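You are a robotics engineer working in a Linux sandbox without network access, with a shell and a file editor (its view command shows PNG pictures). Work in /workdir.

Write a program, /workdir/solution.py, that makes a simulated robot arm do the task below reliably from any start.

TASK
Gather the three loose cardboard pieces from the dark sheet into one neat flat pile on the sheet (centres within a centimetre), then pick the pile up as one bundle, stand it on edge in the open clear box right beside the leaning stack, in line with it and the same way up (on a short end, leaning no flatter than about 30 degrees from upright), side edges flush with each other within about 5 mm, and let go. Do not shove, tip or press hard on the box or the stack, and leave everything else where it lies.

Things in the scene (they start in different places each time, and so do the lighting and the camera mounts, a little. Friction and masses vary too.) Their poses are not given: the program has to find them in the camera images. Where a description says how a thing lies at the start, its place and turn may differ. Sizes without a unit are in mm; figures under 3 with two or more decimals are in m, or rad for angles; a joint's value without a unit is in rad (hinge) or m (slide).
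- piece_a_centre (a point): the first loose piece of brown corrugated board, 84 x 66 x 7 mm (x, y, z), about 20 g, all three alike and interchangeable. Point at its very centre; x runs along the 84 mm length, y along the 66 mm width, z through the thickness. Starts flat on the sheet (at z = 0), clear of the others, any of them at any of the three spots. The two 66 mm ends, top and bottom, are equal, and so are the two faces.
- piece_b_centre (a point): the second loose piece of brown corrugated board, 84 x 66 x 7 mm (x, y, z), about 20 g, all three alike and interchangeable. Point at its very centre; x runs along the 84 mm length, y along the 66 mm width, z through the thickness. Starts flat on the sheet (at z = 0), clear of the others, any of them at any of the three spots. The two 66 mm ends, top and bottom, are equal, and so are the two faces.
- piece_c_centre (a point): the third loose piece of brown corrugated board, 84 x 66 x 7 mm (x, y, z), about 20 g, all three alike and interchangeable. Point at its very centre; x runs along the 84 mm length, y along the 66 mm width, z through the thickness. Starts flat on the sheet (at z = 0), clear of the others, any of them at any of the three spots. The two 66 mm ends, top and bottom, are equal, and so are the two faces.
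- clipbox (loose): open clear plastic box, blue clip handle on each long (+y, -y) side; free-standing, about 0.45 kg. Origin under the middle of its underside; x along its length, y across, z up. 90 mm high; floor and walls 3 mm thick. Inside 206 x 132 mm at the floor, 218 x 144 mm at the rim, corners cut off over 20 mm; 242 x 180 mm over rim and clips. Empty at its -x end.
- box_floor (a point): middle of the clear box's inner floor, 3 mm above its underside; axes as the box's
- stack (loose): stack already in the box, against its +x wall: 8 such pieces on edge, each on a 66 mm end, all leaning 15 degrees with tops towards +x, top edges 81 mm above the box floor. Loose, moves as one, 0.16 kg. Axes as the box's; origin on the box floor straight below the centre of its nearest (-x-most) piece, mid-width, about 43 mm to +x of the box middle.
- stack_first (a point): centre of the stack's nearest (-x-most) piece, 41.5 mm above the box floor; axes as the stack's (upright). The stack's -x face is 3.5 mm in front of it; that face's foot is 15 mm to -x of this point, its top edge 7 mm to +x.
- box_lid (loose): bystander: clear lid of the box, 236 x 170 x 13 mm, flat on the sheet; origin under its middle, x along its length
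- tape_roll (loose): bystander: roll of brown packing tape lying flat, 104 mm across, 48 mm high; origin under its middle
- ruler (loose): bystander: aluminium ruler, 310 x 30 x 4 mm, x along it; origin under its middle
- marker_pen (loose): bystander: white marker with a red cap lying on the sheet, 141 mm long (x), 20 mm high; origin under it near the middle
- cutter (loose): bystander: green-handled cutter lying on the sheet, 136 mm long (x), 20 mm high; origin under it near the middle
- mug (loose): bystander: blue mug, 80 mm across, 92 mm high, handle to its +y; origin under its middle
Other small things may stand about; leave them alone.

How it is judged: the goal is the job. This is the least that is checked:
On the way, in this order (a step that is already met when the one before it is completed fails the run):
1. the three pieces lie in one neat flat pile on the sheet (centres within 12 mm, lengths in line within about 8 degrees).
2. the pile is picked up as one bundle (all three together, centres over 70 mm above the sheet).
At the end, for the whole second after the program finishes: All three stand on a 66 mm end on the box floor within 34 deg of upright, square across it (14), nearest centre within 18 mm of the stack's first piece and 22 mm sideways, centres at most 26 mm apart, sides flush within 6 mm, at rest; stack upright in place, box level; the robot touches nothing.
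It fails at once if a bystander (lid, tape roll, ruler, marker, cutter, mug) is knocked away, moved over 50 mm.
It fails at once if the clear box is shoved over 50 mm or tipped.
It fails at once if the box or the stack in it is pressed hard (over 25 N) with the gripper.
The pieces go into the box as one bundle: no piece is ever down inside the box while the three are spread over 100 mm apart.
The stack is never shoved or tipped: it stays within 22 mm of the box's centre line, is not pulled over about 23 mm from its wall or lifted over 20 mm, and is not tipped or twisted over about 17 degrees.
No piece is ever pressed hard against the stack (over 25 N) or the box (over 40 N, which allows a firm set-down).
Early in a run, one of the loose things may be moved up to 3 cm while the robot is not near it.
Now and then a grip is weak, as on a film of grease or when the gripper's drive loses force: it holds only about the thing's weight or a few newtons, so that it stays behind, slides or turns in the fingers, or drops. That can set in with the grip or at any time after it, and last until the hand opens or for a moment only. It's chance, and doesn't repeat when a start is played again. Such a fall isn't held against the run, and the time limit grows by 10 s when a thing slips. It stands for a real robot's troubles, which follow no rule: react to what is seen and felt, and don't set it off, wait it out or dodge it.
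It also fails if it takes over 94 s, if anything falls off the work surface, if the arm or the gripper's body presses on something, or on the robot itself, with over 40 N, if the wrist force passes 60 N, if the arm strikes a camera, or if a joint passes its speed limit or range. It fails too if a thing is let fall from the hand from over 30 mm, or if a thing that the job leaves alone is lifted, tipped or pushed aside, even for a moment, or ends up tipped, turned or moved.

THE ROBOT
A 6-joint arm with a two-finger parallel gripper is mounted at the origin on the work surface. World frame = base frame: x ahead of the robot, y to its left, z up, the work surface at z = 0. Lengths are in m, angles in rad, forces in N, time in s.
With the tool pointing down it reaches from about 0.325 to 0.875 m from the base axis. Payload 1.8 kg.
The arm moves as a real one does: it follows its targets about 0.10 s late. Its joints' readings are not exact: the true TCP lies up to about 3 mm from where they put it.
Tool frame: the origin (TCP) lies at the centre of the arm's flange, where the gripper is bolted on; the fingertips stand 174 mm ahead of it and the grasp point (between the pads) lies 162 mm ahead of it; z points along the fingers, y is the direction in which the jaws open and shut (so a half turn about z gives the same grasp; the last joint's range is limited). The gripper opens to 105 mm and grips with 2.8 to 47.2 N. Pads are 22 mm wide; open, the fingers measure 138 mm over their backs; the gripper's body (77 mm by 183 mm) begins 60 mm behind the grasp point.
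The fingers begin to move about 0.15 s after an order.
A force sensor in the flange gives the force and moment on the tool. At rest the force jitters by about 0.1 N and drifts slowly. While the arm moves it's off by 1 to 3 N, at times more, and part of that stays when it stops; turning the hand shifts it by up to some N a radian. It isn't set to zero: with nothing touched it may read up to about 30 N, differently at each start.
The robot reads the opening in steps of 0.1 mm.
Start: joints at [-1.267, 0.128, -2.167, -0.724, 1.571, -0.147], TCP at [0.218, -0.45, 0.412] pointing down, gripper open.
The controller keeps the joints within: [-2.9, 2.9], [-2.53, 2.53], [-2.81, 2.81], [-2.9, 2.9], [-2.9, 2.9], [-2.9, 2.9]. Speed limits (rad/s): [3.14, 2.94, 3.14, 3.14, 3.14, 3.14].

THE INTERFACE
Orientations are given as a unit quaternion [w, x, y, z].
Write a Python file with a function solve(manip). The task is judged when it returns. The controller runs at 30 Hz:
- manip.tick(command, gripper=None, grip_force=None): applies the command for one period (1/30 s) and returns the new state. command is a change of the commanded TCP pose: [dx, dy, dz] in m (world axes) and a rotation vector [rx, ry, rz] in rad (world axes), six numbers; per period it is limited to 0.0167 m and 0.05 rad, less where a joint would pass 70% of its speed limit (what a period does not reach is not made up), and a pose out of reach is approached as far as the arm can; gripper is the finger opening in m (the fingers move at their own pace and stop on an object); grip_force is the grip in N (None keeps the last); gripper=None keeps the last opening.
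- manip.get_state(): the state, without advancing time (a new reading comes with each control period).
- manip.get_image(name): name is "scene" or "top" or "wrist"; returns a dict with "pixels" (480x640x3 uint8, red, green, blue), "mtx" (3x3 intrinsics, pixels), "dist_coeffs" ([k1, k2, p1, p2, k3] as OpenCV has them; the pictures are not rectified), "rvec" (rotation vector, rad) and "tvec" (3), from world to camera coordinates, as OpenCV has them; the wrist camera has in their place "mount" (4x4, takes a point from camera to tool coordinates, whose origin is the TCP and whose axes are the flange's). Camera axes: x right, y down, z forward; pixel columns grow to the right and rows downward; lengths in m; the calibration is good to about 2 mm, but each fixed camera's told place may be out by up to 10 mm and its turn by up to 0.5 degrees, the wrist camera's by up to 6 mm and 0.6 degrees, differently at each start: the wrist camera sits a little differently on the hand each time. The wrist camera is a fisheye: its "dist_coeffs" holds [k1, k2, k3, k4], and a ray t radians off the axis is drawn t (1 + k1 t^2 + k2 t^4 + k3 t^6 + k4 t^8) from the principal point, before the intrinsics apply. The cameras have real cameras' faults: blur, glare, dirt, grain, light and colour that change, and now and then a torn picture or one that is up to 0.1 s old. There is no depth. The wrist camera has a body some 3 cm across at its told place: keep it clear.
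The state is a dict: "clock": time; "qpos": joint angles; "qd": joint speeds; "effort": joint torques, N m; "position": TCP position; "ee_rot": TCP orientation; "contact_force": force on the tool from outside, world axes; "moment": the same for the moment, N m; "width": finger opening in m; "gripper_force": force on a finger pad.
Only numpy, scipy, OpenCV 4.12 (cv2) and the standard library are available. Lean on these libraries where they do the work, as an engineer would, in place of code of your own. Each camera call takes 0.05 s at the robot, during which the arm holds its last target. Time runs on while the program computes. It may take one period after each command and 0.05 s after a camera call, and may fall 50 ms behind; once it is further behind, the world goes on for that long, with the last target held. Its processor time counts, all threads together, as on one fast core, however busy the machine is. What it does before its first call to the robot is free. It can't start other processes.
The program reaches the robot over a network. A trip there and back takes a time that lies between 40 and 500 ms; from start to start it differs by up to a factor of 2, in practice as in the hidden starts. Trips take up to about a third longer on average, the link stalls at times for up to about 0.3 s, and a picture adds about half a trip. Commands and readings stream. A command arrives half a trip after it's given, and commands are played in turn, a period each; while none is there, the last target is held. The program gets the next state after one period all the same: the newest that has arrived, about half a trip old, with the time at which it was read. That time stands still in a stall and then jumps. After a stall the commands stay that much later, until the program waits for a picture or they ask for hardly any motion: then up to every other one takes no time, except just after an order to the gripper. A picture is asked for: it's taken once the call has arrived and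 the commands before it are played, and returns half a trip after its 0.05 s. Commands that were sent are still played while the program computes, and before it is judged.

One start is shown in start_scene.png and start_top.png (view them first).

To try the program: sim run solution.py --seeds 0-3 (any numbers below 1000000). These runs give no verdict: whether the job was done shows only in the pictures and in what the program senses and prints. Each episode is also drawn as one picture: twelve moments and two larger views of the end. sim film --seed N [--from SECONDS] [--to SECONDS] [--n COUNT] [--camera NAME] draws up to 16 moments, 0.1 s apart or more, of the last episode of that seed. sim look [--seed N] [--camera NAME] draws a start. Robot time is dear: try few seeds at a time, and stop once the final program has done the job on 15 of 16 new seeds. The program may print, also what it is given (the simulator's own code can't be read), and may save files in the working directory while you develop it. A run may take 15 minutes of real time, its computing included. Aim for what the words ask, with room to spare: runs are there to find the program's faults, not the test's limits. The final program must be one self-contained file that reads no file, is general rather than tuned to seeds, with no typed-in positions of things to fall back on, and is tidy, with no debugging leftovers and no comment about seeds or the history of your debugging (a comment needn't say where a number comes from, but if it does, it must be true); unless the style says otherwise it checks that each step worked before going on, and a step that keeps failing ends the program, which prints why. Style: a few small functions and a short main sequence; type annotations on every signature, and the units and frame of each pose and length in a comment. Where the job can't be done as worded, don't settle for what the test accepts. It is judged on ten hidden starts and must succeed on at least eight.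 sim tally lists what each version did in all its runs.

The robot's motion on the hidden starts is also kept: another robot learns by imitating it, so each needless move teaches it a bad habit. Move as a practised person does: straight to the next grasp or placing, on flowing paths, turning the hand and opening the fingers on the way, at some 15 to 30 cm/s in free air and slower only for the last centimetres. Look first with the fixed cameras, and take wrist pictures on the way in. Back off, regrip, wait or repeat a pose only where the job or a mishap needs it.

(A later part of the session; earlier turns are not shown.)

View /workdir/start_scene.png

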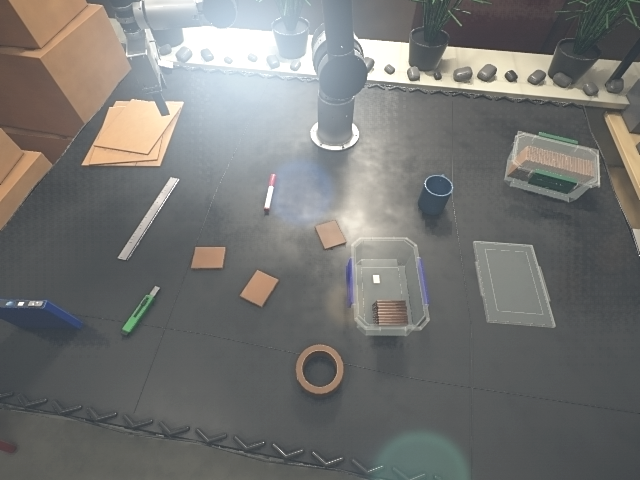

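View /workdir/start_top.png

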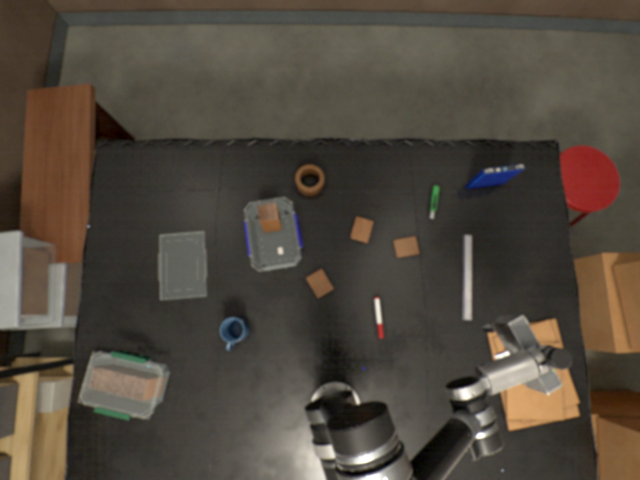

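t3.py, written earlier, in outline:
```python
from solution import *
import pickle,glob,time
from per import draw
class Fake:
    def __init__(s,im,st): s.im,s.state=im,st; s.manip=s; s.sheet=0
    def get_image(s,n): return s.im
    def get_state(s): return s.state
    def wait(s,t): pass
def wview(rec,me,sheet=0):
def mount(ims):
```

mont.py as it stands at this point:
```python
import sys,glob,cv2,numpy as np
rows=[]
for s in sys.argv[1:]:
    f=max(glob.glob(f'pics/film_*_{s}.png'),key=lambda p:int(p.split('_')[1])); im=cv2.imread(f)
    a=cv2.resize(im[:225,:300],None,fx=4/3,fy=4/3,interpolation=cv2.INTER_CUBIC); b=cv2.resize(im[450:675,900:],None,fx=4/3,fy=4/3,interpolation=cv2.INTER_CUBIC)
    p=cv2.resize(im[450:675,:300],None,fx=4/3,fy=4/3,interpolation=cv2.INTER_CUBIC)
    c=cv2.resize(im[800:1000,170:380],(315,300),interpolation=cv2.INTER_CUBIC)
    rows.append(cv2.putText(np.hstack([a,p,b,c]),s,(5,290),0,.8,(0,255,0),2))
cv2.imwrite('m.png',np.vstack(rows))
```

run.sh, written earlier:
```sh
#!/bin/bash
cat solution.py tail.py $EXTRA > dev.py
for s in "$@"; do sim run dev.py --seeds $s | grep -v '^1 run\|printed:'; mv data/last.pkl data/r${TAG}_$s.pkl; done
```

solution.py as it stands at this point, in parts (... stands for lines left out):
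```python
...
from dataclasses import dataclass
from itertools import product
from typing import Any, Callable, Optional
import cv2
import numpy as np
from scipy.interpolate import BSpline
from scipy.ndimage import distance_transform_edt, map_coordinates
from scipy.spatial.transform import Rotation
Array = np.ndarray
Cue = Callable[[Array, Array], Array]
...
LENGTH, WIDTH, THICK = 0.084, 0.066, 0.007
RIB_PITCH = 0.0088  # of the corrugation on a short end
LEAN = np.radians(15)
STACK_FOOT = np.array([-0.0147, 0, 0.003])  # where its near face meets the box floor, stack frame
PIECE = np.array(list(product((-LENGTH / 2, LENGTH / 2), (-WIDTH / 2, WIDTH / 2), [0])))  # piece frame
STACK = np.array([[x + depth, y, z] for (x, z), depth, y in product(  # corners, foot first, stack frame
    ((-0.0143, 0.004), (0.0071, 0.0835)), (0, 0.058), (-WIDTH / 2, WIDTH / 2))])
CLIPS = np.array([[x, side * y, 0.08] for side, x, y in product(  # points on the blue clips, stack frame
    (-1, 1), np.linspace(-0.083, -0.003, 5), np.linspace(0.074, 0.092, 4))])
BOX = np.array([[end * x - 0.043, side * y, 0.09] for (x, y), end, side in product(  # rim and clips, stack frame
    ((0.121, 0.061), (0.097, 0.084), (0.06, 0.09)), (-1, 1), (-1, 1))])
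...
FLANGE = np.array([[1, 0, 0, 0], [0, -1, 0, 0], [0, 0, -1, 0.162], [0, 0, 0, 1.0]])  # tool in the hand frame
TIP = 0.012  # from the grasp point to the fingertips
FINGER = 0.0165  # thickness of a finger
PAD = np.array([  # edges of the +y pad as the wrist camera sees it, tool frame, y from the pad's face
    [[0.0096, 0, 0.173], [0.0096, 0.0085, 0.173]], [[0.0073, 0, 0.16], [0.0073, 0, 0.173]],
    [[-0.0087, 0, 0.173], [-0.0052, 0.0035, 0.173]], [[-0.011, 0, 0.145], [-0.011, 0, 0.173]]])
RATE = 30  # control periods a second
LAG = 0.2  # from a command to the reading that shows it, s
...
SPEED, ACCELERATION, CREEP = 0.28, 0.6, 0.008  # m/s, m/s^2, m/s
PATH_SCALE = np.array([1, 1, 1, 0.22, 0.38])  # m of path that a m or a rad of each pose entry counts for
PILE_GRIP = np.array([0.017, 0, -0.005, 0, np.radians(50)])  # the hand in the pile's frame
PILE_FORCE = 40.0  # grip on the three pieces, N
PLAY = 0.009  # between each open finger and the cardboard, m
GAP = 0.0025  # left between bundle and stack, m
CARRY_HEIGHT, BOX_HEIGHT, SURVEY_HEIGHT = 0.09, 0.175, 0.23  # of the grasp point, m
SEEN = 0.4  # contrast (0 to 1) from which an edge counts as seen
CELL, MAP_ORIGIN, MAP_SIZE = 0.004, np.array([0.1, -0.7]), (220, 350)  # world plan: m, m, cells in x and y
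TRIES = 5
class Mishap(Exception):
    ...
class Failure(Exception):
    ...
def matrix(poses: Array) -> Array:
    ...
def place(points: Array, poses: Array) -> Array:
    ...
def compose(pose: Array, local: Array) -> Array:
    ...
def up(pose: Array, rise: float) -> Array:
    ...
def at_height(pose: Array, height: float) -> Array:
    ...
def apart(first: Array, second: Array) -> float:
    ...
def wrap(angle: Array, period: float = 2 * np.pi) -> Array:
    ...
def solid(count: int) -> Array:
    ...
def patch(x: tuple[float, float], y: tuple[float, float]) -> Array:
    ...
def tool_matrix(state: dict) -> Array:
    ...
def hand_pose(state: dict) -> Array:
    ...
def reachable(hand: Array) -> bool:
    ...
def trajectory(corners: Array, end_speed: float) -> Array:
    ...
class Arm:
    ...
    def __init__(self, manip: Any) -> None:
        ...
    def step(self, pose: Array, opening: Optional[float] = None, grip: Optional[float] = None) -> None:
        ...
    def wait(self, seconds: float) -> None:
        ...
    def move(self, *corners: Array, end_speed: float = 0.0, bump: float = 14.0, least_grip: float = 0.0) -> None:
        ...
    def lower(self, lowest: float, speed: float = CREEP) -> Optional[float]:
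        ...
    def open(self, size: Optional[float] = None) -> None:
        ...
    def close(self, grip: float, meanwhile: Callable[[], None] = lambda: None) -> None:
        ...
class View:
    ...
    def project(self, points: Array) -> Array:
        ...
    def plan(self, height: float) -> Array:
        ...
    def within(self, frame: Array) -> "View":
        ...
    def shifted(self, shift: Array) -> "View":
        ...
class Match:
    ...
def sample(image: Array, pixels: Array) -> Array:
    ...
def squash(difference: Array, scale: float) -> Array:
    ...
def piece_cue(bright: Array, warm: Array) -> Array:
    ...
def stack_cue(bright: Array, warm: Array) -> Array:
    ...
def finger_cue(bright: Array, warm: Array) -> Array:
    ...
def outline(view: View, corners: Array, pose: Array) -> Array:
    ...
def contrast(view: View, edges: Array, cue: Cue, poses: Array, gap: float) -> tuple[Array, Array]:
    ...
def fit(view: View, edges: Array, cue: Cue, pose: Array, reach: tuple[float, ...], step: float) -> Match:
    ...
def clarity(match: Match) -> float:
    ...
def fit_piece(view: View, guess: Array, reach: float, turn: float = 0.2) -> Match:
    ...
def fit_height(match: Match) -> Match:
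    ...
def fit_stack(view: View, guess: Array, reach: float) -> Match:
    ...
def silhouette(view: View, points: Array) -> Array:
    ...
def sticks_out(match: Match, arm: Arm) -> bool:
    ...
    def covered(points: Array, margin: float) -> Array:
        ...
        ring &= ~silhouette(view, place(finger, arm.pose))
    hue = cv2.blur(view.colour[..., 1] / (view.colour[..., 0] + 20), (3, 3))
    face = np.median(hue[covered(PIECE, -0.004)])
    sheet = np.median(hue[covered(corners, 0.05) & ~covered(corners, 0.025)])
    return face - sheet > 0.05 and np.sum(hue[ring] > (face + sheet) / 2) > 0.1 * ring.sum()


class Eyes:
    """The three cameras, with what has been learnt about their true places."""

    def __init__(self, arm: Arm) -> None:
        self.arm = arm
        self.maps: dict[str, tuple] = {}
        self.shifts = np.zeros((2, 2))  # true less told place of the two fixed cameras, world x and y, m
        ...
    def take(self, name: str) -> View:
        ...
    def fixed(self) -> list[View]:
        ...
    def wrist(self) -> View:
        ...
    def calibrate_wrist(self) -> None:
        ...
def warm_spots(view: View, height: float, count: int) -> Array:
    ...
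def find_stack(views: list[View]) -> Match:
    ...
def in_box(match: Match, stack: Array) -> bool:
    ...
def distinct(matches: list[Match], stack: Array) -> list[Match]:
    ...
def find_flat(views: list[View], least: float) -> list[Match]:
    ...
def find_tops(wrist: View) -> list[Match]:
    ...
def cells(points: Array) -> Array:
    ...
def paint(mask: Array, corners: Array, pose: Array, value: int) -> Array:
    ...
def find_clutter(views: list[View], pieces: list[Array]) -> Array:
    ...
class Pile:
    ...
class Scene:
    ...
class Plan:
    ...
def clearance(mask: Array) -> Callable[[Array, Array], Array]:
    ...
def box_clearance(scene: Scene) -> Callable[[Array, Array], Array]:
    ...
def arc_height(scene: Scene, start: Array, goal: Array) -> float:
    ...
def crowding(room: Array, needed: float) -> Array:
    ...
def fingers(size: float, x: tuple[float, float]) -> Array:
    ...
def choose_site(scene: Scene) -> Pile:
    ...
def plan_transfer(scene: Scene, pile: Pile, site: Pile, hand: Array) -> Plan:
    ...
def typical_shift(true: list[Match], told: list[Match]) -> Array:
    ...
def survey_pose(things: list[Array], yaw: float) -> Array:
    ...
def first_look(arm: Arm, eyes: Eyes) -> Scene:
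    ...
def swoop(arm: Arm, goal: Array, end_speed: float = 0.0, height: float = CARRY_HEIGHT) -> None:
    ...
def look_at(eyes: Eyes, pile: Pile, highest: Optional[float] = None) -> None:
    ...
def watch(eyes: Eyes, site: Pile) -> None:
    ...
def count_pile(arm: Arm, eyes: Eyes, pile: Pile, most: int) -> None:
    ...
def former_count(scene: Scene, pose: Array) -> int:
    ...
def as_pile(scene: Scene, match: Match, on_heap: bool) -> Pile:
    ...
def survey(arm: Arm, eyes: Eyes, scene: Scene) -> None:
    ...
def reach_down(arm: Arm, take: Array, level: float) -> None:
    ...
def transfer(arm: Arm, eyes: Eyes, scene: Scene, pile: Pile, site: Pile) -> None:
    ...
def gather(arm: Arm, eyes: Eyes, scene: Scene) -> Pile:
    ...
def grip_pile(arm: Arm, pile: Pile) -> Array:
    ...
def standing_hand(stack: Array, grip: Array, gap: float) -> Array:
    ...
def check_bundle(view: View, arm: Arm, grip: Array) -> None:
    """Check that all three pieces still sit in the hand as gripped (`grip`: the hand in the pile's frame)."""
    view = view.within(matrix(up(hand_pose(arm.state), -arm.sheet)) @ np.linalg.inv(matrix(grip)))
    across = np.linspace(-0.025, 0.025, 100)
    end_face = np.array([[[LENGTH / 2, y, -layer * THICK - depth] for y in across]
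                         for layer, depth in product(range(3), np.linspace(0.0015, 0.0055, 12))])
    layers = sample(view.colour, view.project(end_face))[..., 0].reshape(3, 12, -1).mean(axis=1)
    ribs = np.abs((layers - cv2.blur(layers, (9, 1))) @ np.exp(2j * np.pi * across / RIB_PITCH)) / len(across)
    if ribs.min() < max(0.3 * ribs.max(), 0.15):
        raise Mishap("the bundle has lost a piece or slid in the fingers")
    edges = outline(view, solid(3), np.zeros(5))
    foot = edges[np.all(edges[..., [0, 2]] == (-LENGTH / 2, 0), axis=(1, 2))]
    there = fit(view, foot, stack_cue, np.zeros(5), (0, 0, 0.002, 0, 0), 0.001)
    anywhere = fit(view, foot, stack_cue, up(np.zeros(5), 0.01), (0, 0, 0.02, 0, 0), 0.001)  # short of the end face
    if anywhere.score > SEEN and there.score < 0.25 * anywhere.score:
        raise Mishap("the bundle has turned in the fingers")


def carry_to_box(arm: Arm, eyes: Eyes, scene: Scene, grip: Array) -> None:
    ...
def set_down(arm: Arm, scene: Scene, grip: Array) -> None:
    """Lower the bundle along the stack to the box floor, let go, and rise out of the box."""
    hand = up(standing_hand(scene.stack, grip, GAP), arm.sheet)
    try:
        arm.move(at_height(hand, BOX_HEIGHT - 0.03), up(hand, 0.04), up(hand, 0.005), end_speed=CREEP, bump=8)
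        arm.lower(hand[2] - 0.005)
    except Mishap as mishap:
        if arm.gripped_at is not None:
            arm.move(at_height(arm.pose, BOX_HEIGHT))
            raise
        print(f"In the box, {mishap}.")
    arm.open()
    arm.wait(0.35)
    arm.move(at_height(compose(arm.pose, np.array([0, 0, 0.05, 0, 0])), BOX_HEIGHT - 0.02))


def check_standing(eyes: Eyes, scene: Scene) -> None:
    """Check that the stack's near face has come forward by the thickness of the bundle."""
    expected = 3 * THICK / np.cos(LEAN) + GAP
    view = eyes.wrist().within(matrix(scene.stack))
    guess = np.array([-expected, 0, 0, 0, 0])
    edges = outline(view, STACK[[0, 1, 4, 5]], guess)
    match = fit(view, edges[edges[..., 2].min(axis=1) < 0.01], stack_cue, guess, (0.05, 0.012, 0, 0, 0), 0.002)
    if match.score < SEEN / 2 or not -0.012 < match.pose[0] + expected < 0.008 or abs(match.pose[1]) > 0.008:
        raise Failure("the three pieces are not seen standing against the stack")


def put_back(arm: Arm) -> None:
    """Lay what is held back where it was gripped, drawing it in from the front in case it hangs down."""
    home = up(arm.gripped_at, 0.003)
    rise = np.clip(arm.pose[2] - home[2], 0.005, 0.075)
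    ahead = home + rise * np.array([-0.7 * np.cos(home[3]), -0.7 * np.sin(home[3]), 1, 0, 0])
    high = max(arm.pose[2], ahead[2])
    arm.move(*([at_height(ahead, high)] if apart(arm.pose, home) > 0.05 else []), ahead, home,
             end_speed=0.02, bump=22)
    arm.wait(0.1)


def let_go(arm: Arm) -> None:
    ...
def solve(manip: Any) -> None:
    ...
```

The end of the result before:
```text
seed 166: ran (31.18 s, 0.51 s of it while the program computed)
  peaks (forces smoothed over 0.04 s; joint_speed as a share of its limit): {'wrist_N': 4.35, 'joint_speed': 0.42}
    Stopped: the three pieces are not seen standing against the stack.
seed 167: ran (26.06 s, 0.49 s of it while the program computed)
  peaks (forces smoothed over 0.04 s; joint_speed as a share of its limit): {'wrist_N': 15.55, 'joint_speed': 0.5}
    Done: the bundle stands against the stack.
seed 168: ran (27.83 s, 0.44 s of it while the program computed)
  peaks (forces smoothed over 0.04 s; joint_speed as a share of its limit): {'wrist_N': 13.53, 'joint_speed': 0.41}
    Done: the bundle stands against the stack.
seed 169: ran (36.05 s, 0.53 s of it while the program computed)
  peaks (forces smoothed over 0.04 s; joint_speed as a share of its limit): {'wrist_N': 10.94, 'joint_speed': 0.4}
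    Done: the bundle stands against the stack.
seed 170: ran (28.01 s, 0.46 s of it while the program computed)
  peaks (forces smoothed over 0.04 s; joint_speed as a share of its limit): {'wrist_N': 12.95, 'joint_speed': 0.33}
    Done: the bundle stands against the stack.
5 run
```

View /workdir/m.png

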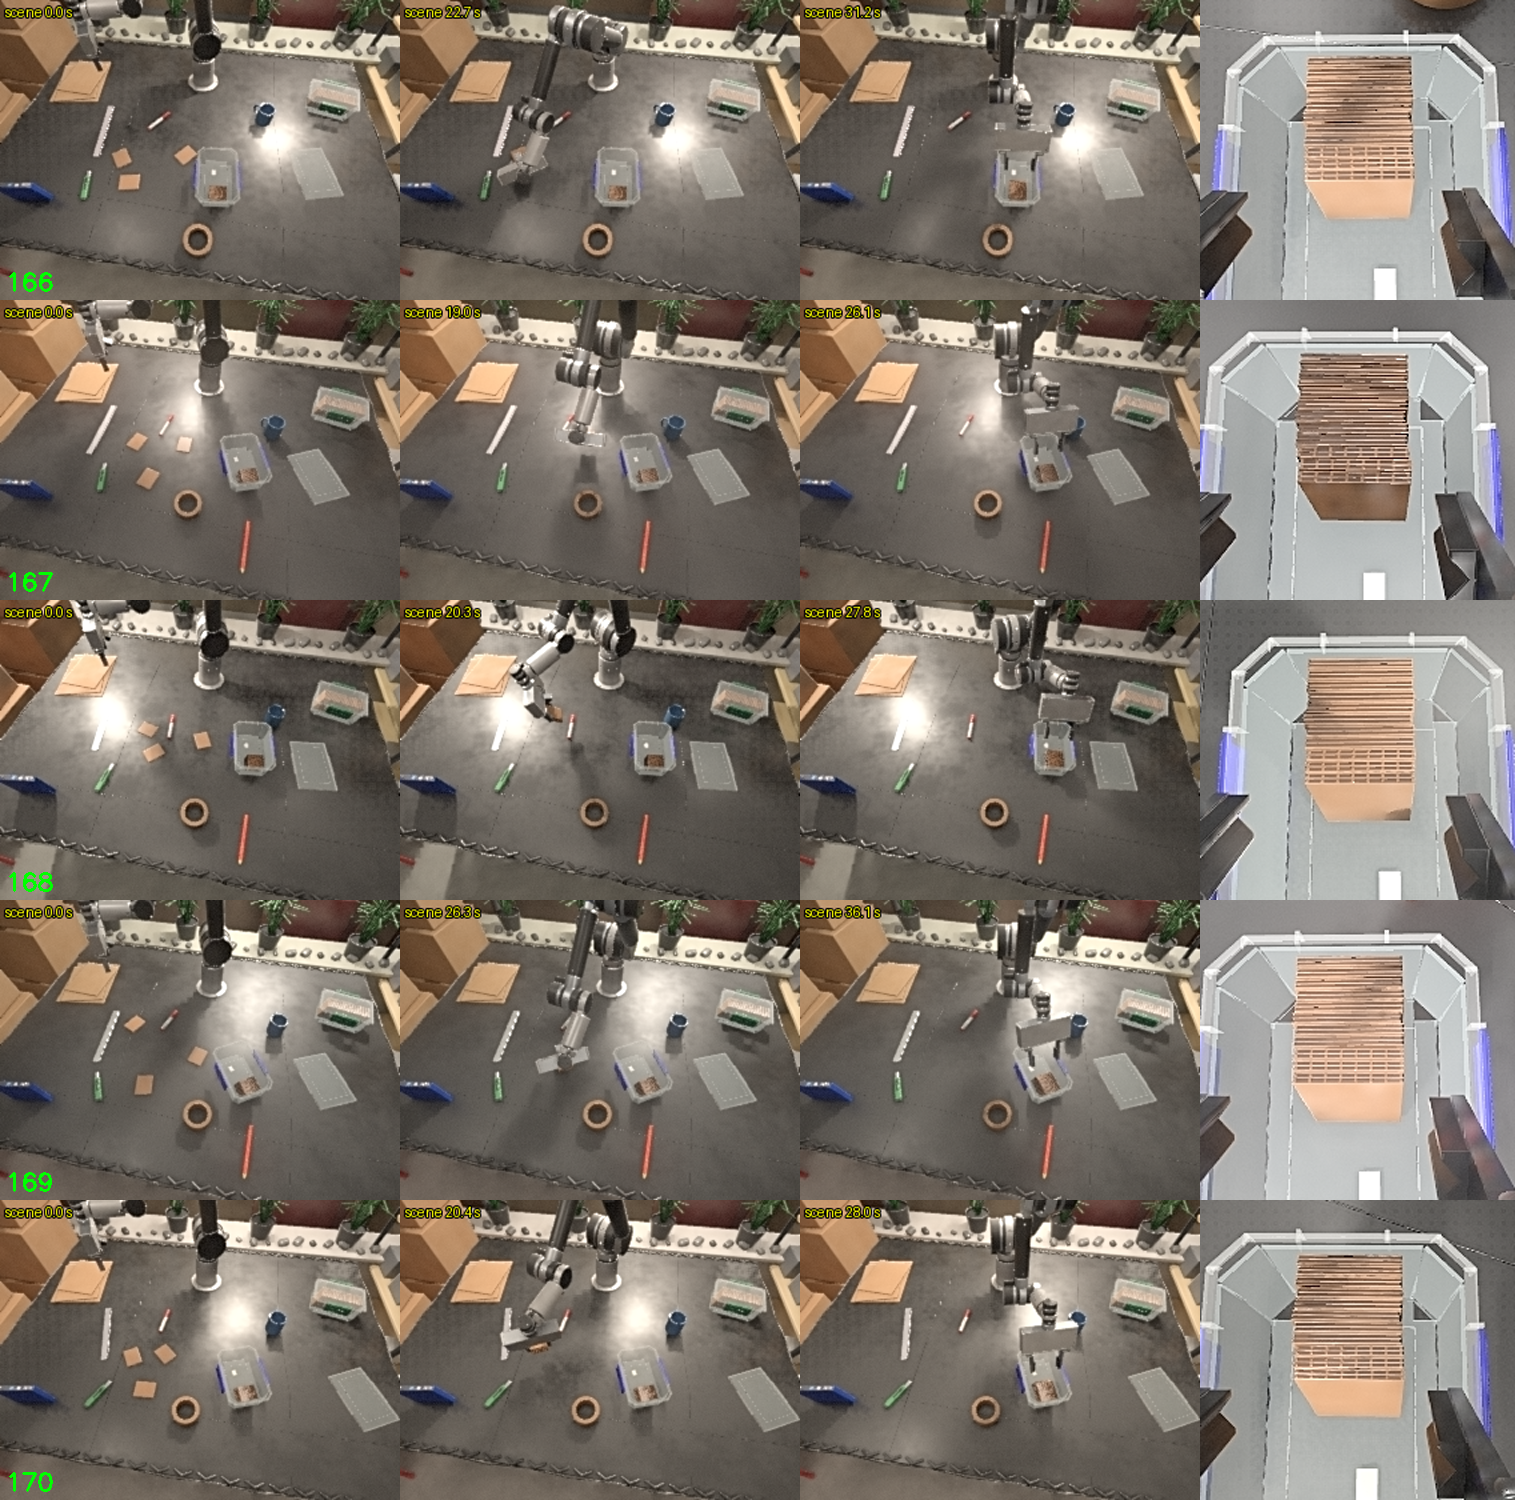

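```bash
cd /workdir && ./run.sh 160 166 | grep 'Stop\|Done\|ran'; cat > t27.py <<'E'
from t3 import *
def ends(f):
    log,ims=pickle.load(open(f,'rb')); me=mount(ims); W=[r for r in ims if r[0]=='wrist']
    h=hand_pose(W[-2][2])
    if not(h[4]<-.3 and hand_pose(W[-1][2])[4]<-.3 and W[-1][2]['width']>.08): return
    g=standing_hand(np.zeros(5),PILE_GRIP,.06); guess=compose(np.r_[h[:2],0,h[3],0],np.r_[-g[:2],0,0,0])
    st=fit_stack(wview(W[-2],me,.0002),guess,.036); v=wview(W[-1],me,.0002); return st,v.within(matrix(st.pose)),v.px
if __name__=='__main__':
  tiles=[]; ex=3*THICK/np.cos(LEAN)+GAP
  for f in sorted(glob.glob('data/r*_*.pkl')):
    e=ends(f)
    if not e: continue
    st,view,px=e; guess=np.array([-ex,0,0,0,0]); edges=outline(view,STACK[[0,1,4,5]],guess); edges=edges[edges[...,2].min(axis=1)<.01]
    m=fit(view,edges,stack_cue,guess,(.05,.012,0,0,0),.002); n=fit(view,edges,stack_cue,guess,(.006,.006,0,0,0),.002)
    print(f[5:-4],round(st.score,2),(m.pose-guess)[:2]*1e3,round(m.score,2),(n.pose-guess)[:2]*1e3,round(n.score,2))
    if '_16' in f:
        img=px[...,::-1].copy()
        for x,c in((m,(0,0,255)),(n,(0,255,0))): draw(view,edges,x.pose,img,c)
        tiles.append(cv2.resize(img[150:420,230:500],None,fx=2.5,fy=2.5))
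  cv2.imwrite('m.png',np.hstack(tiles))
E
python t27.py
```

View /workdir/m.png

```text
seed 160: ran (28.89 s, 0.48 s of it while the program computed)
    2.9-10.1 transfer (array([ 0.4253, -0.0026,  0.014 ,  0.2844,  0.    ]), np.float64(0.0003))
    10.1-17.6 transfer (array([ 0.4253, -0.0026,  0.021 ,  0.2844,  0.    ]), np.float64(0.0003))
    Stopped: the three pieces are not seen standing against the stack.
seed 166: ran (31.22 s, 0.48 s of it while the program computed)
    3.0-10.8 transfer (array([ 0.5681, -0.2952,  0.014 ,  0.6437,  0.    ]), np.float64(-0.0))
    10.8-18.1 transfer (array([ 0.5679, -0.2946,  0.021 ,  0.6406,  0.    ]), np.float64(-0.0))
    Done: the bundle stands against the stack.
r_0 0.49 [ 3.75 -0.25] 0.22 [ 3.75 -0.25] 0.22
r_1 0.52 [ 2.25 -2.75] 0.51 [ 2.25 -2.75] 0.51
r_104 0.63 [ 2. -1.] 0.64 [ 2. -1.] 0.64
r_11 0.62 [ 0.75 -4.25] 0.59 [ 0.75 -4.25] 0.59
r_113 0.55 [-0.75 -3.5 ] 0.5 [-0.75 -3.5 ] 0.5
r_115 0.62 [3. 0.] 0.62 [3. 0.] 0.62
r_127 0.55 [ 2.5  -1.25] 0.51 [ 2.5  -1.25] 0.51
r_13 0.62 [ 1.25 -0.25] 0.58 [ 1.25 -0.25] 0.58
r_15 0.62 [ 0.25 -2.5 ] 0.6 [ 0.25 -2.5 ] 0.6
r_160 0.43 [30.  1.] 0.38 [ 1.  -1.5] 0.23
r_166 0.48 [ 2. -1.] 0.25 [ 2. -1.] 0.25
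r_2 0.5 [ 0.75 -2.75] 0.37 [ 0.75 -2.75] 0.37
r_226 0.62 [ 0.5  -0.75] 0.62 [ 0.5  -0.75] 0.62
r_229 0.53 [ 0.75 -2.  ] 0.5 [ 0.75 -2.  ] 0.5
r_3 0.62 [ 0.  -1.5] 0.63 [ 0.  -1.5] 0.63
r_4 0.61 [ 3.  -1.5] 0.53 [ 3.  -1.5] 0.53
r_5 0.56 [1.   3.75] 0.59 [1.   3.75] 0.59
r_7 0.62 [ 1.5  -2.25] 0.58 [ 1.5  -2.25] 0.58
r_8 0.61 [ 0. -3.] 0.48 [ 0. -3.] 0.48
rb_4 0.61 [ 0.   -1.75] 0.59 [ 0.   -1.75] 0.59
rc_12 0.56 [2.5 0. ] 0.54 [2.5 0. ] 0.54
rd_2 0.49 [-0.5 -5. ] 0.36 [-0.5 -5. ] 0.36
re_9 0.51 [ 0.5  -1.25] 0.3 [ 0.5  -1.25] 0.3
rs_10 0.65 [ 2. -1.] 0.6 [ 2. -1.] 0.6
rw_6 0.54 [ 0.5 -2. ] 0.42 [ 0.5 -2. ] 0.42
rx_14 0.59 [ 1. -1.] 0.46 [ 1. -1.] 0.46
```

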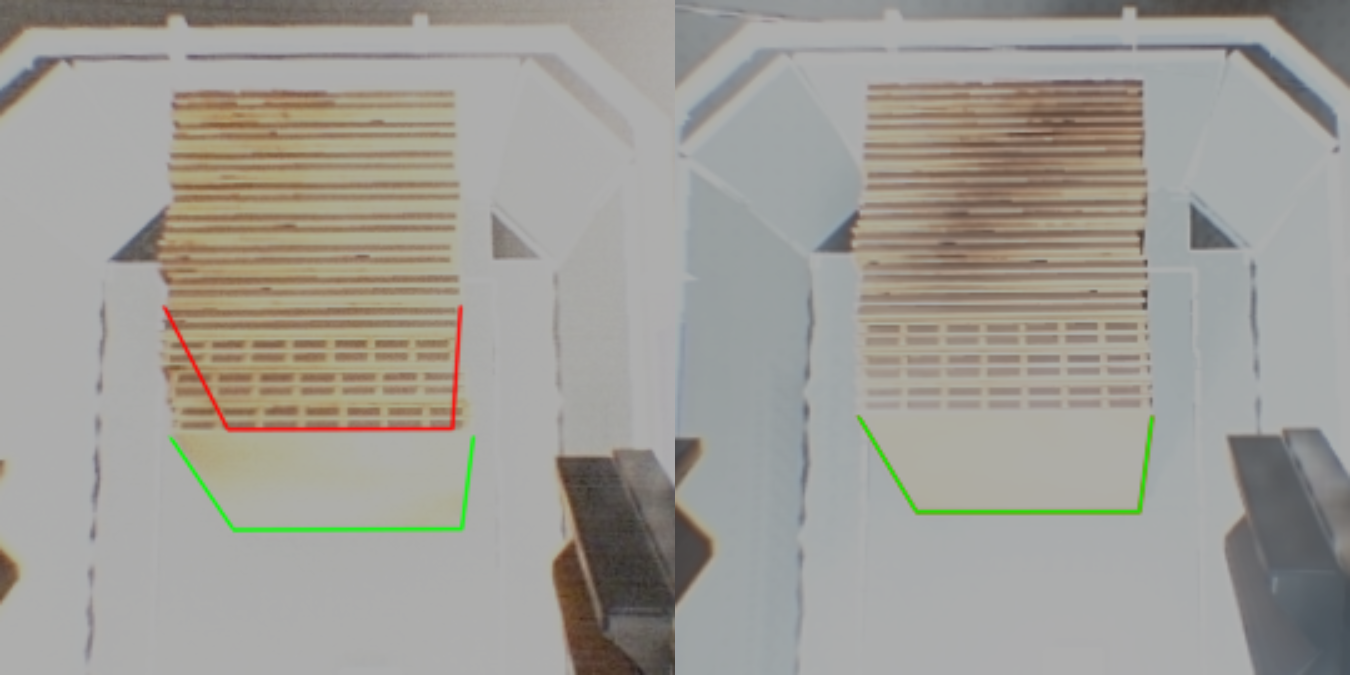

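```bash
cd /workdir && cp solution.py sol_v160.py && python - <<'E'
s=open('solution.py').read()
def rep(a,b):
    global s
    assert s.count(a)==1,a
    s=s.replace(a,b)
rep('''    across = np.linspace(-0.025, 0.025, 100)
    end_face = np.array([[[LENGTH / 2, y, -layer * THICK - depth] for y in across]
                         for layer, depth in product(range(3), np.linspace(0.0015, 0.0055, 12))])
    layers = sample(view.colour, view.project(end_face))[..., 0].reshape(3, 12, -1).mean(axis=1)
    ribs = np.abs((layers - cv2.blur(layers, (9, 1))) @ np.exp(2j * np.pi * across / RIB_PITCH)) / len(across)
    if ribs.min() < max(0.3 * ribs.max(), 0.15):
''','''    if not shows_three_ends(view):
''')
rep('''class Eyes:''','''def shows_three_ends(view: View) -> bool:
    """Whether the picture (in a pile's frame) shows the ribbed +x end of each of three pieces."""
    across = np.linspace(-0.025, 0.025, 100)
    end_face = np.array([[[LENGTH / 2, y, -layer * THICK - depth] for y in across]
                         for layer, depth in product(range(3), np.linspace(0.0015, 0.0055, 12))])
    layers = sample(view.colour, view.project(end_face))[..., 0].reshape(3, 12, -1).mean(axis=1)
    ribs = np.abs((layers - cv2.blur(layers, (9, 1))) @ np.exp(2j * np.pi * across / RIB_PITCH)) / len(across)
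    return ribs.min() >= max(0.3 * ribs.max(), 0.15)


class Eyes:''')
i=s.index('def check_standing'); j=s.index('def put_back')
s=s[:i]+'''def check_standing(eyes: Eyes, scene: Scene) -> None:
    """Check that three top ends show where they are when the pieces lean on the stack."""
    view = eyes.wrist()
    piles = [standing_hand(scene.stack, np.zeros(5), gap) for gap in np.linspace(-0.003, 0.005, 5)]
    if not any(shows_three_ends(view.within(matrix(pile))) for pile in piles):
        raise Failure("the three pieces are not seen standing against the stack")


'''+s[j:]
open('solution.py','w').write(s)
E
python - <<'E'
from t27 import *
import inspect
exec(inspect.getsource(shows_three_ends).replace("ribs.min() >= max(0.3 * ribs.max(), 0.15)","ribs").replace("shows_three_ends","ribs_"))
ok=neg=two=n=0;W=[]
for f in sorted(glob.glob('data/r*_*.pkl')):
    e=ends(f)
    if not e: continue
    st,view,px=e; G=np.linspace(-.003,.005,5); at=lambda v,g:v.within(matrix(standing_hand(np.zeros(5),np.zeros(5),g)))
    t=lambda v,d=0:any(shows_three_ends(at(v,g+d)) for g in G)
    n+=1; ok+=t(view); neg+=t(st.view.within(matrix(st.pose))); two+=t(view,.012)
    W.append((round(float(max(ribs_(at(view,g)).min() for g in G)),2),round(float(max(ribs_(at(st.view.within(matrix(st.pose)),g)).min() for g in G)),2)))
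print(n,'pass',ok,'pass with no bundle',neg,'pass 12 mm off',two,'weakest true',sorted(w[0] for w in W)[:3],'strongest empty',sorted(w[1] for w in W)[-4:])
E
diff sol_v160.py solution.py | grep -c '^[<>]'; awk 'length>120' solution.py
```

```text
26 pass 26 pass with no bundle 1 pass 12 mm off 1 weakest true [0.31, 0.51, 0.65] strongest empty [0.1, 0.1, 0.13, 0.18]
28
```

```bash
cd /workdir && python - <<'E'
s=open('solution.py').read()
def rep(a,b):
    global s
    assert s.count(a)==1,a
    s=s.replace(a,b)
rep('''def shows_three_ends(view: View) -> bool:
    """Whether the picture (in a pile's frame) shows the ribbed +x end of each of three pieces."""''','''def shows_three_ends(view: View, least: float) -> bool:
    """Whether the picture (in a pile's frame) shows ribs of `least` grey levels on each piece's +x end."""''')
rep("max(0.3 * ribs.max(), 0.15)","max(0.3 * ribs.max(), least)")
rep("if not shows_three_ends(view):","if not shows_three_ends(view, 0.15):")
rep("shows_three_ends(view.within(matrix(pile)))","shows_three_ends(view.within(matrix(pile)), 0.23)")
open('solution.py','w').write(s)
E
diff sol_v160.py solution.py; md5sum solution.py; sim run solution.py --seeds 171-175 | grep -v 'drawn\|printed:' && python mont.py 171 172 173 174 175
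```

View /workdir/m.png

```text
398a399,408
> def shows_three_ends(view: View, least: float) -> bool:
>     """Whether the picture (in a pile's frame) shows ribs of `least` grey levels on each piece's +x end."""
>     across = np.linspace(-0.025, 0.025, 100)
>     end_face = np.array([[[LENGTH / 2, y, -layer * THICK - depth] for y in across]
>                          for layer, depth in product(range(3), np.linspace(0.0015, 0.0055, 12))])
>     layers = sample(view.colour, view.project(end_face))[..., 0].reshape(3, 12, -1).mean(axis=1)
>     ribs = np.abs((layers - cv2.blur(layers, (9, 1))) @ np.exp(2j * np.pi * across / RIB_PITCH)) / len(across)
>     return ribs.min() >= max(0.3 * ribs.max(), least)
> 
> 
830,835c840
<     across = np.linspace(-0.025, 0.025, 100)
<     end_face = np.array([[[LENGTH / 2, y, -layer * THICK - depth] for y in across]
<                          for layer, depth in product(range(3), np.linspace(0.0015, 0.0055, 12))])
<     layers = sample(view.colour, view.project(end_face))[..., 0].reshape(3, 12, -1).mean(axis=1)
<     ribs = np.abs((layers - cv2.blur(layers, (9, 1))) @ np.exp(2j * np.pi * across / RIB_PITCH)) / len(across)
<     if ribs.min() < max(0.3 * ribs.max(), 0.15):
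---
>     if not shows_three_ends(view, 0.15):
874,880c879,882
<     """Check that the stack's near face has come forward by the thickness of the bundle."""
<     expected = 3 * THICK / np.cos(LEAN) + GAP
<     view = eyes.wrist().within(matrix(scene.stack))
<     guess = np.array([-expected, 0, 0, 0, 0])
<     edges = outline(view, STACK[[0, 1, 4, 5]], guess)
<     match = fit(view, edges[edges[..., 2].min(axis=1) < 0.01], stack_cue, guess, (0.05, 0.012, 0, 0, 0), 0.002)
<     if match.score < SEEN / 2 or not -0.012 < match.pose[0] + expected < 0.008 or abs(match.pose[1]) > 0.008:
---
>     """Check that three top ends show where they are when the pieces lean on the stack."""
>     view = eyes.wrist()
>     piles = [standing_hand(scene.stack, np.zeros(5), gap) for gap in np.linspace(-0.003, 0.005, 5)]
>     if not any(shows_three_ends(view.within(matrix(pile)), 0.23) for pile in piles):
b7d47e50cdd8eed9252baeec81b68afe  solution.py
seed 171: ran (36.88 s, 1.12 s of it while the program computed)
  peaks (forces smoothed over 0.04 s; joint_speed as a share of its limit): {'wrist_N': 15.19, 'joint_speed': 0.48}
    Try 1: the grip has gone weak.
    Done: the bundle stands against the stack.
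seed 172: ran (33.69 s, 1.31 s of it while the program computed)
  peaks (forces smoothed over 0.04 s; joint_speed as a share of its limit): {'wrist_N': 17.42, 'joint_speed': 0.51}
    Try 1: the cardboard slipped out of the fingers.
    Done: the bundle stands against the stack.
seed 173: ran (27.44 s, 0.47 s of it while the program computed)
  peaks (forces smoothed over 0.04 s; joint_speed as a share of its limit): {'wrist_N': 15.7, 'joint_speed': 0.36}
    Done: the bundle stands against the stack.
seed 174: ran (27.17 s, 0.49 s of it while the program computed)
  peaks (forces smoothed over 0.04 s; joint_speed as a share of its limit): {'wrist_N': 14.79, 'joint_speed': 0.49}
    Done: the bundle stands against the stack.
seed 175: ran (34.08 s, 0.54 s of it while the program computed)
  peaks (forces smoothed over 0.04 s; joint_speed as a share of its limit): {'wrist_N': 12.23, 'joint_speed': 0.4}
    Done: the bundle stands against the stack.
5 run
```

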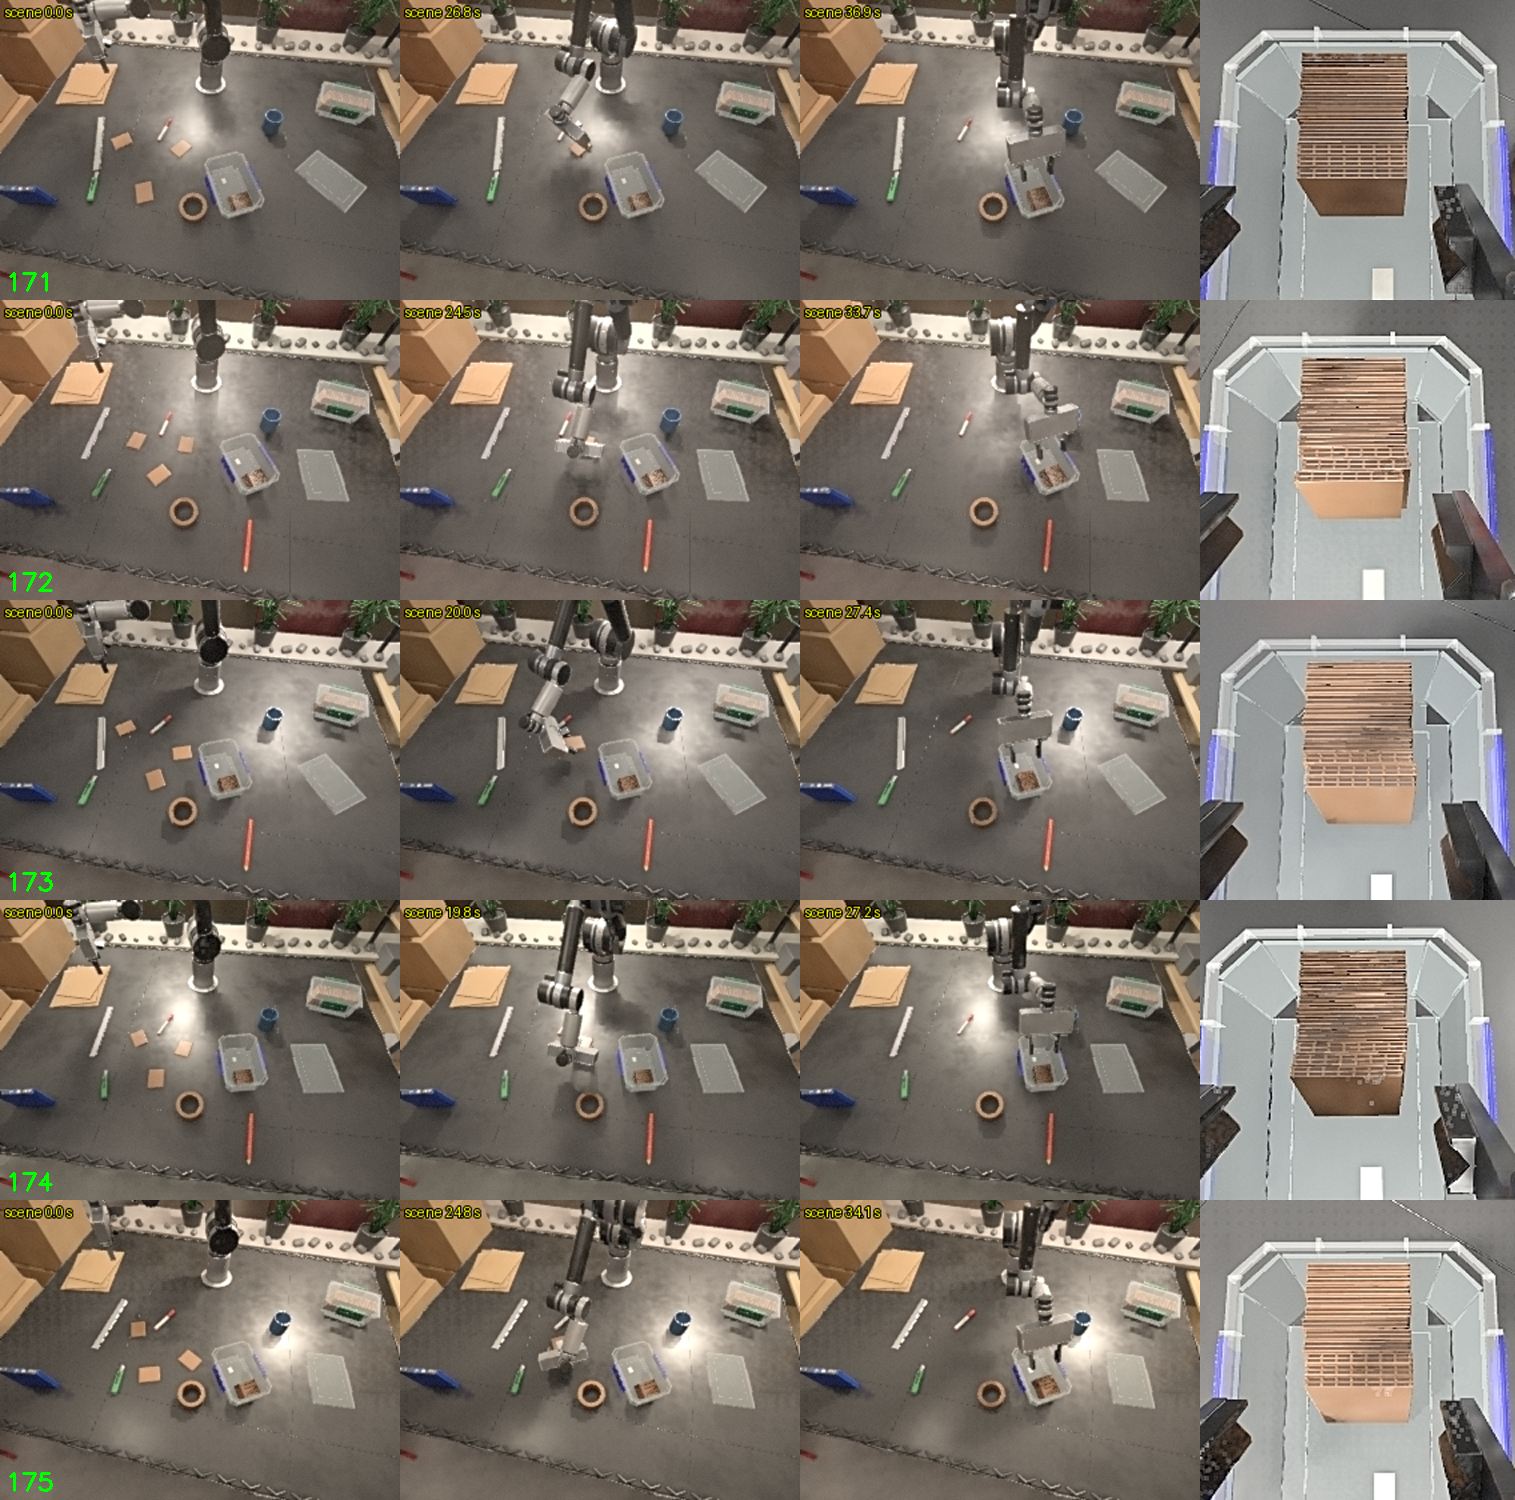

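```bash
cd /workdir && python - <<'E'
import cv2,glob
f=max(glob.glob('pics/film_*_172.png'),key=lambda p:int(p.split('_')[1])); im=cv2.imread(f)
cv2.imwrite('m.png',cv2.resize(im[880:955,222:322],None,fx=10,fy=10,interpolation=cv2.INTER_CUBIC))
E
sim tally | tail -30; python - <<'E'
import ast
t=ast.parse(open('/workdir/solution.py').read())
for n in ast.walk(t):
    if isinstance(n,ast.FunctionDef):
        if n.returns is None or any(a.annotation is None and a.arg!='self' for a in n.args.args): print('untyped',n.name)
names=[n.id for n in ast.walk(t) if isinstance(n,ast.Name) and isinstance(n.ctx,ast.Load)]
for n in t.body:
    ds=[n.name] if hasattr(n,'name') else [x.id for a in getattr(n,'targets',[]) for x in ast.walk(a) if isinstance(x,ast.Name)]
    for d in ds:
        if d not in names and d!='solve': print('unused',d)
E
grep -n -i "seed\|open(\"\|debug\|pickle" solution.py; wc -l solution.py
```

View /workdir/m.png

```text
versions 1-22: 177 runs
version 23, solution.py: 10 runs, on seeds 100-109; peak wrist force 17 N, highest fall 6 mm, largest shift of a thing to be left alone 0 mm
version 24, solution.py: 6 runs, on seeds 110-115; peak wrist force 15 N, highest fall 2 mm, largest shift of a thing to be left alone 0 mm
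version 25, dev.py: 2 runs, on seeds 113,115; peak wrist force 13 N, highest fall 0 mm, largest shift of a thing to be left alone 0 mm
version 26, dev.py: 4 runs, on seeds 113,115,226,229; peak wrist force 12 N, highest fall 4 mm, largest shift of a thing to be left alone 0 mm
version 27, solution.py: 11 runs, on seeds 120-130; peak wrist force 32 N, highest fall 6 mm, largest shift of a thing to be left alone 1 mm
version 28, dev.py: 2 runs, on seeds 126-127; peak wrist force 33 N, highest fall 1 mm, largest shift of a thing to be left alone 0 mm
version 29, dev.py: 1 runs, on seeds 127; peak wrist force 13 N, highest fall 1 mm, largest shift of a thing to be left alone 0 mm
version 30, solution.py: 6 runs, on seeds 140-145; peak wrist force 18 N, highest fall 2 mm, largest shift of a thing to be left alone 0 mm
version 31, dev.py: 1 runs, on seeds 144; peak wrist force 18 N, highest fall 1 mm, largest shift of a thing to be left alone 0 mm
version 32, solution.py: 11 runs, on seeds 160-170; peak wrist force 19 N, highest fall 4 mm, largest shift of a thing to be left alone 0 mm
version 33, dev.py: 2 runs, on seeds 160,166; peak wrist force 19 N, highest fall 2 mm, largest shift of a thing to be left alone 0 mm
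version 34, solution.py as it stands: 5 runs, on seeds 171-175; peak wrist force 17 N, highest fall 2 mm, largest shift of a thing to be left alone 0 mm
930 solution.py
```

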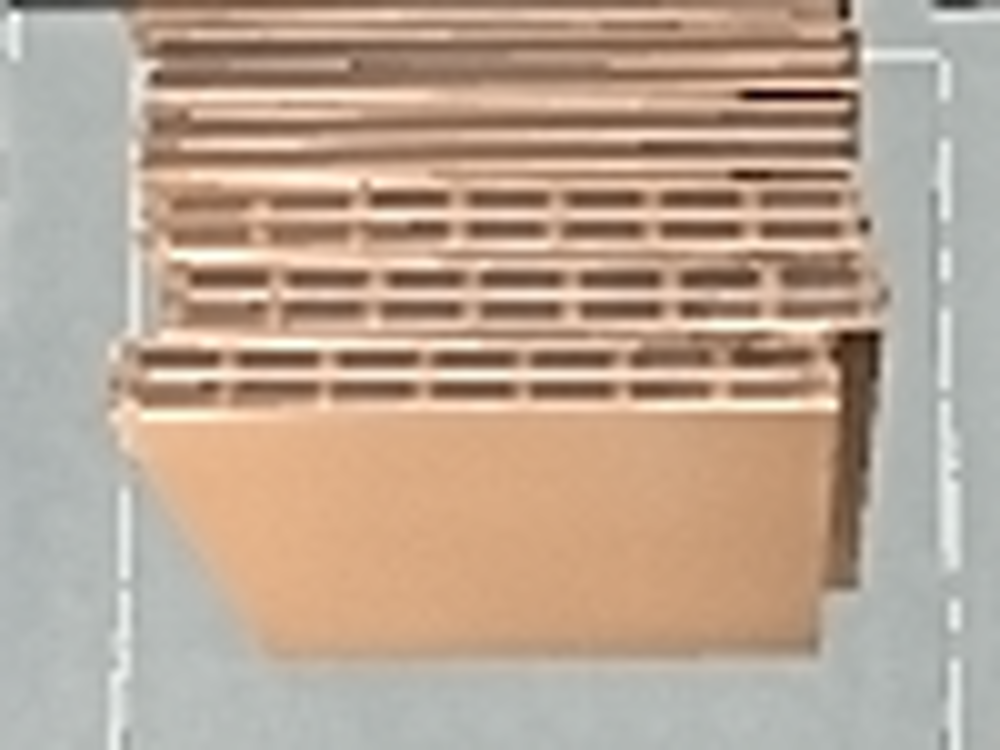

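```bash
cd /workdir && cat > t28.py <<'E'
from t27 import *
import inspect,sys
exec(inspect.getsource(shows_three_ends).replace("np.abs((layers","((layers").replace("ribs.min() >= max(0.3 * ribs.max(), least)","ribs").replace("shows_three_ends","ribs_"))
R=[]
for f in sys.argv[1:]:
    e=ends(f)
    if not e: continue
    st,view,px=e
    r=max((ribs_(view.within(matrix(standing_hand(np.zeros(5),np.zeros(5),g))),0) for g in np.linspace(-.003,.005,9)),key=lambda r:np.abs(r).min())
    y=np.angle(r/r[1])/2/np.pi*8.8; R.append((round(float(np.ptp(y)),1),f[5:-4]))
print(sorted(R)[::-1])
E
python t28.py data/r*_*.pkl
```

```text
[(3.9, 'r_8'), (3.6, 'r_160'), (3.4, 'rd_2'), (3.4, 'r_3'), (3.2, 're_9'), (3.2, 'r_15'), (3.1, 'rb_4'), (3.1, 'r_5'), (2.9, 'r_7'), (2.9, 'r_1'), (2.7, 'r_113'), (2.6, 'r_11'), (2.5, 'rs_10'), (2.2, 'rw_6'), (2.2, 'r_229'), (1.7, 'r_127'), (1.3, 'r_104'), (1.2, 'r_4'), (0.9, 'r_2'), (0.9, 'r_166'), (0.9, 'r_13'), (0.6, 'rc_12'), (0.6, 'r_115'), (0.5, 'rx_14'), (0.2, 'r_0'), (0.1, 'r_226')]
```

```bash
cd /workdir && python - <<'E'
s=open('solution.py').read()
a='''        print(f"In the box, {mishap}.")
    arm.open()
'''
b='''        print(f"In the box, {mishap}.")
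    for grip_force in np.geomspace(PILE_FORCE / 2, 3, 7):  # squeezed pieces spring sideways if let go at once
        arm.step(arm.pose, grip=grip_force)
    arm.open()
'''
assert a in s
open('solution.py','w').write(s.replace(a,b))
E
TAG=n ./run.sh 160 3 15 | grep 'Stopped\|Done\|ran (\|Try\|peaks'; python t28.py data/rn_*.pkl; python - <<'E'
import pickle,numpy as np
log,_=pickle.load(open('data/rn_160.pkl','rb')); i=max(k for k,l in enumerate(log) if l[2] is not None)
for l in log[i-7:i+22:2]: print(round(l[3]['clock'],2),l[1],l[2] and round(l[2],1),round(l[3]['width']*1e3,1),round(l[3]['gripper_force'],1),round(l[3]['position'][2]*1e3,1))
E
```

```text
seed 160: ran (28.92 s, 0.43 s of it while the program computed)
  peaks (forces smoothed over 0.04 s; joint_speed as a share of its limit): {'wrist_N': 19.03, 'joint_speed': 0.5}
    Done: the bundle stands against the stack.
seed 3: ran (29.39 s, 0.47 s of it while the program computed)
  peaks (forces smoothed over 0.04 s; joint_speed as a share of its limit): {'wrist_N': 18.98, 'joint_speed': 0.47}
    Done: the bundle stands against the stack.
seed 15: ran (28.23 s, 0.48 s of it while the program computed)
  peaks (forces smoothed over 0.04 s; joint_speed as a share of its limit): {'wrist_N': 13.09, 'joint_speed': 0.41}
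    Done: the bundle stands against the stack.
[(4.4, 'rn_160'), (3.5, 'rn_3'), (3.4, 'rn_15')]
25.83 None None 65.9 40.0 213.0
25.9 None 14.6 65.9 40.0 212.8
25.97 None 7.7 65.9 20.0 212.6
26.03 None 4.1 66.0 10.6 212.8
26.1 0.084 None 66.0 5.6 213.3
26.17 None None 66.0 3.0 214.0
26.23 None None 66.0 3.0 214.8
26.3 None None 66.0 3.0 215.6
26.37 None None 69.1 0.0 216.3
26.43 None None 78.7 0.0 216.8
26.5 None None 82.7 0.0 216.8
26.57 None None 83.6 0.0 216.4
26.63 None None 83.9 0.0 216.3
26.7 None None 83.9 0.0 216.9
26.77 None None 84.1 0.0 219.5
```

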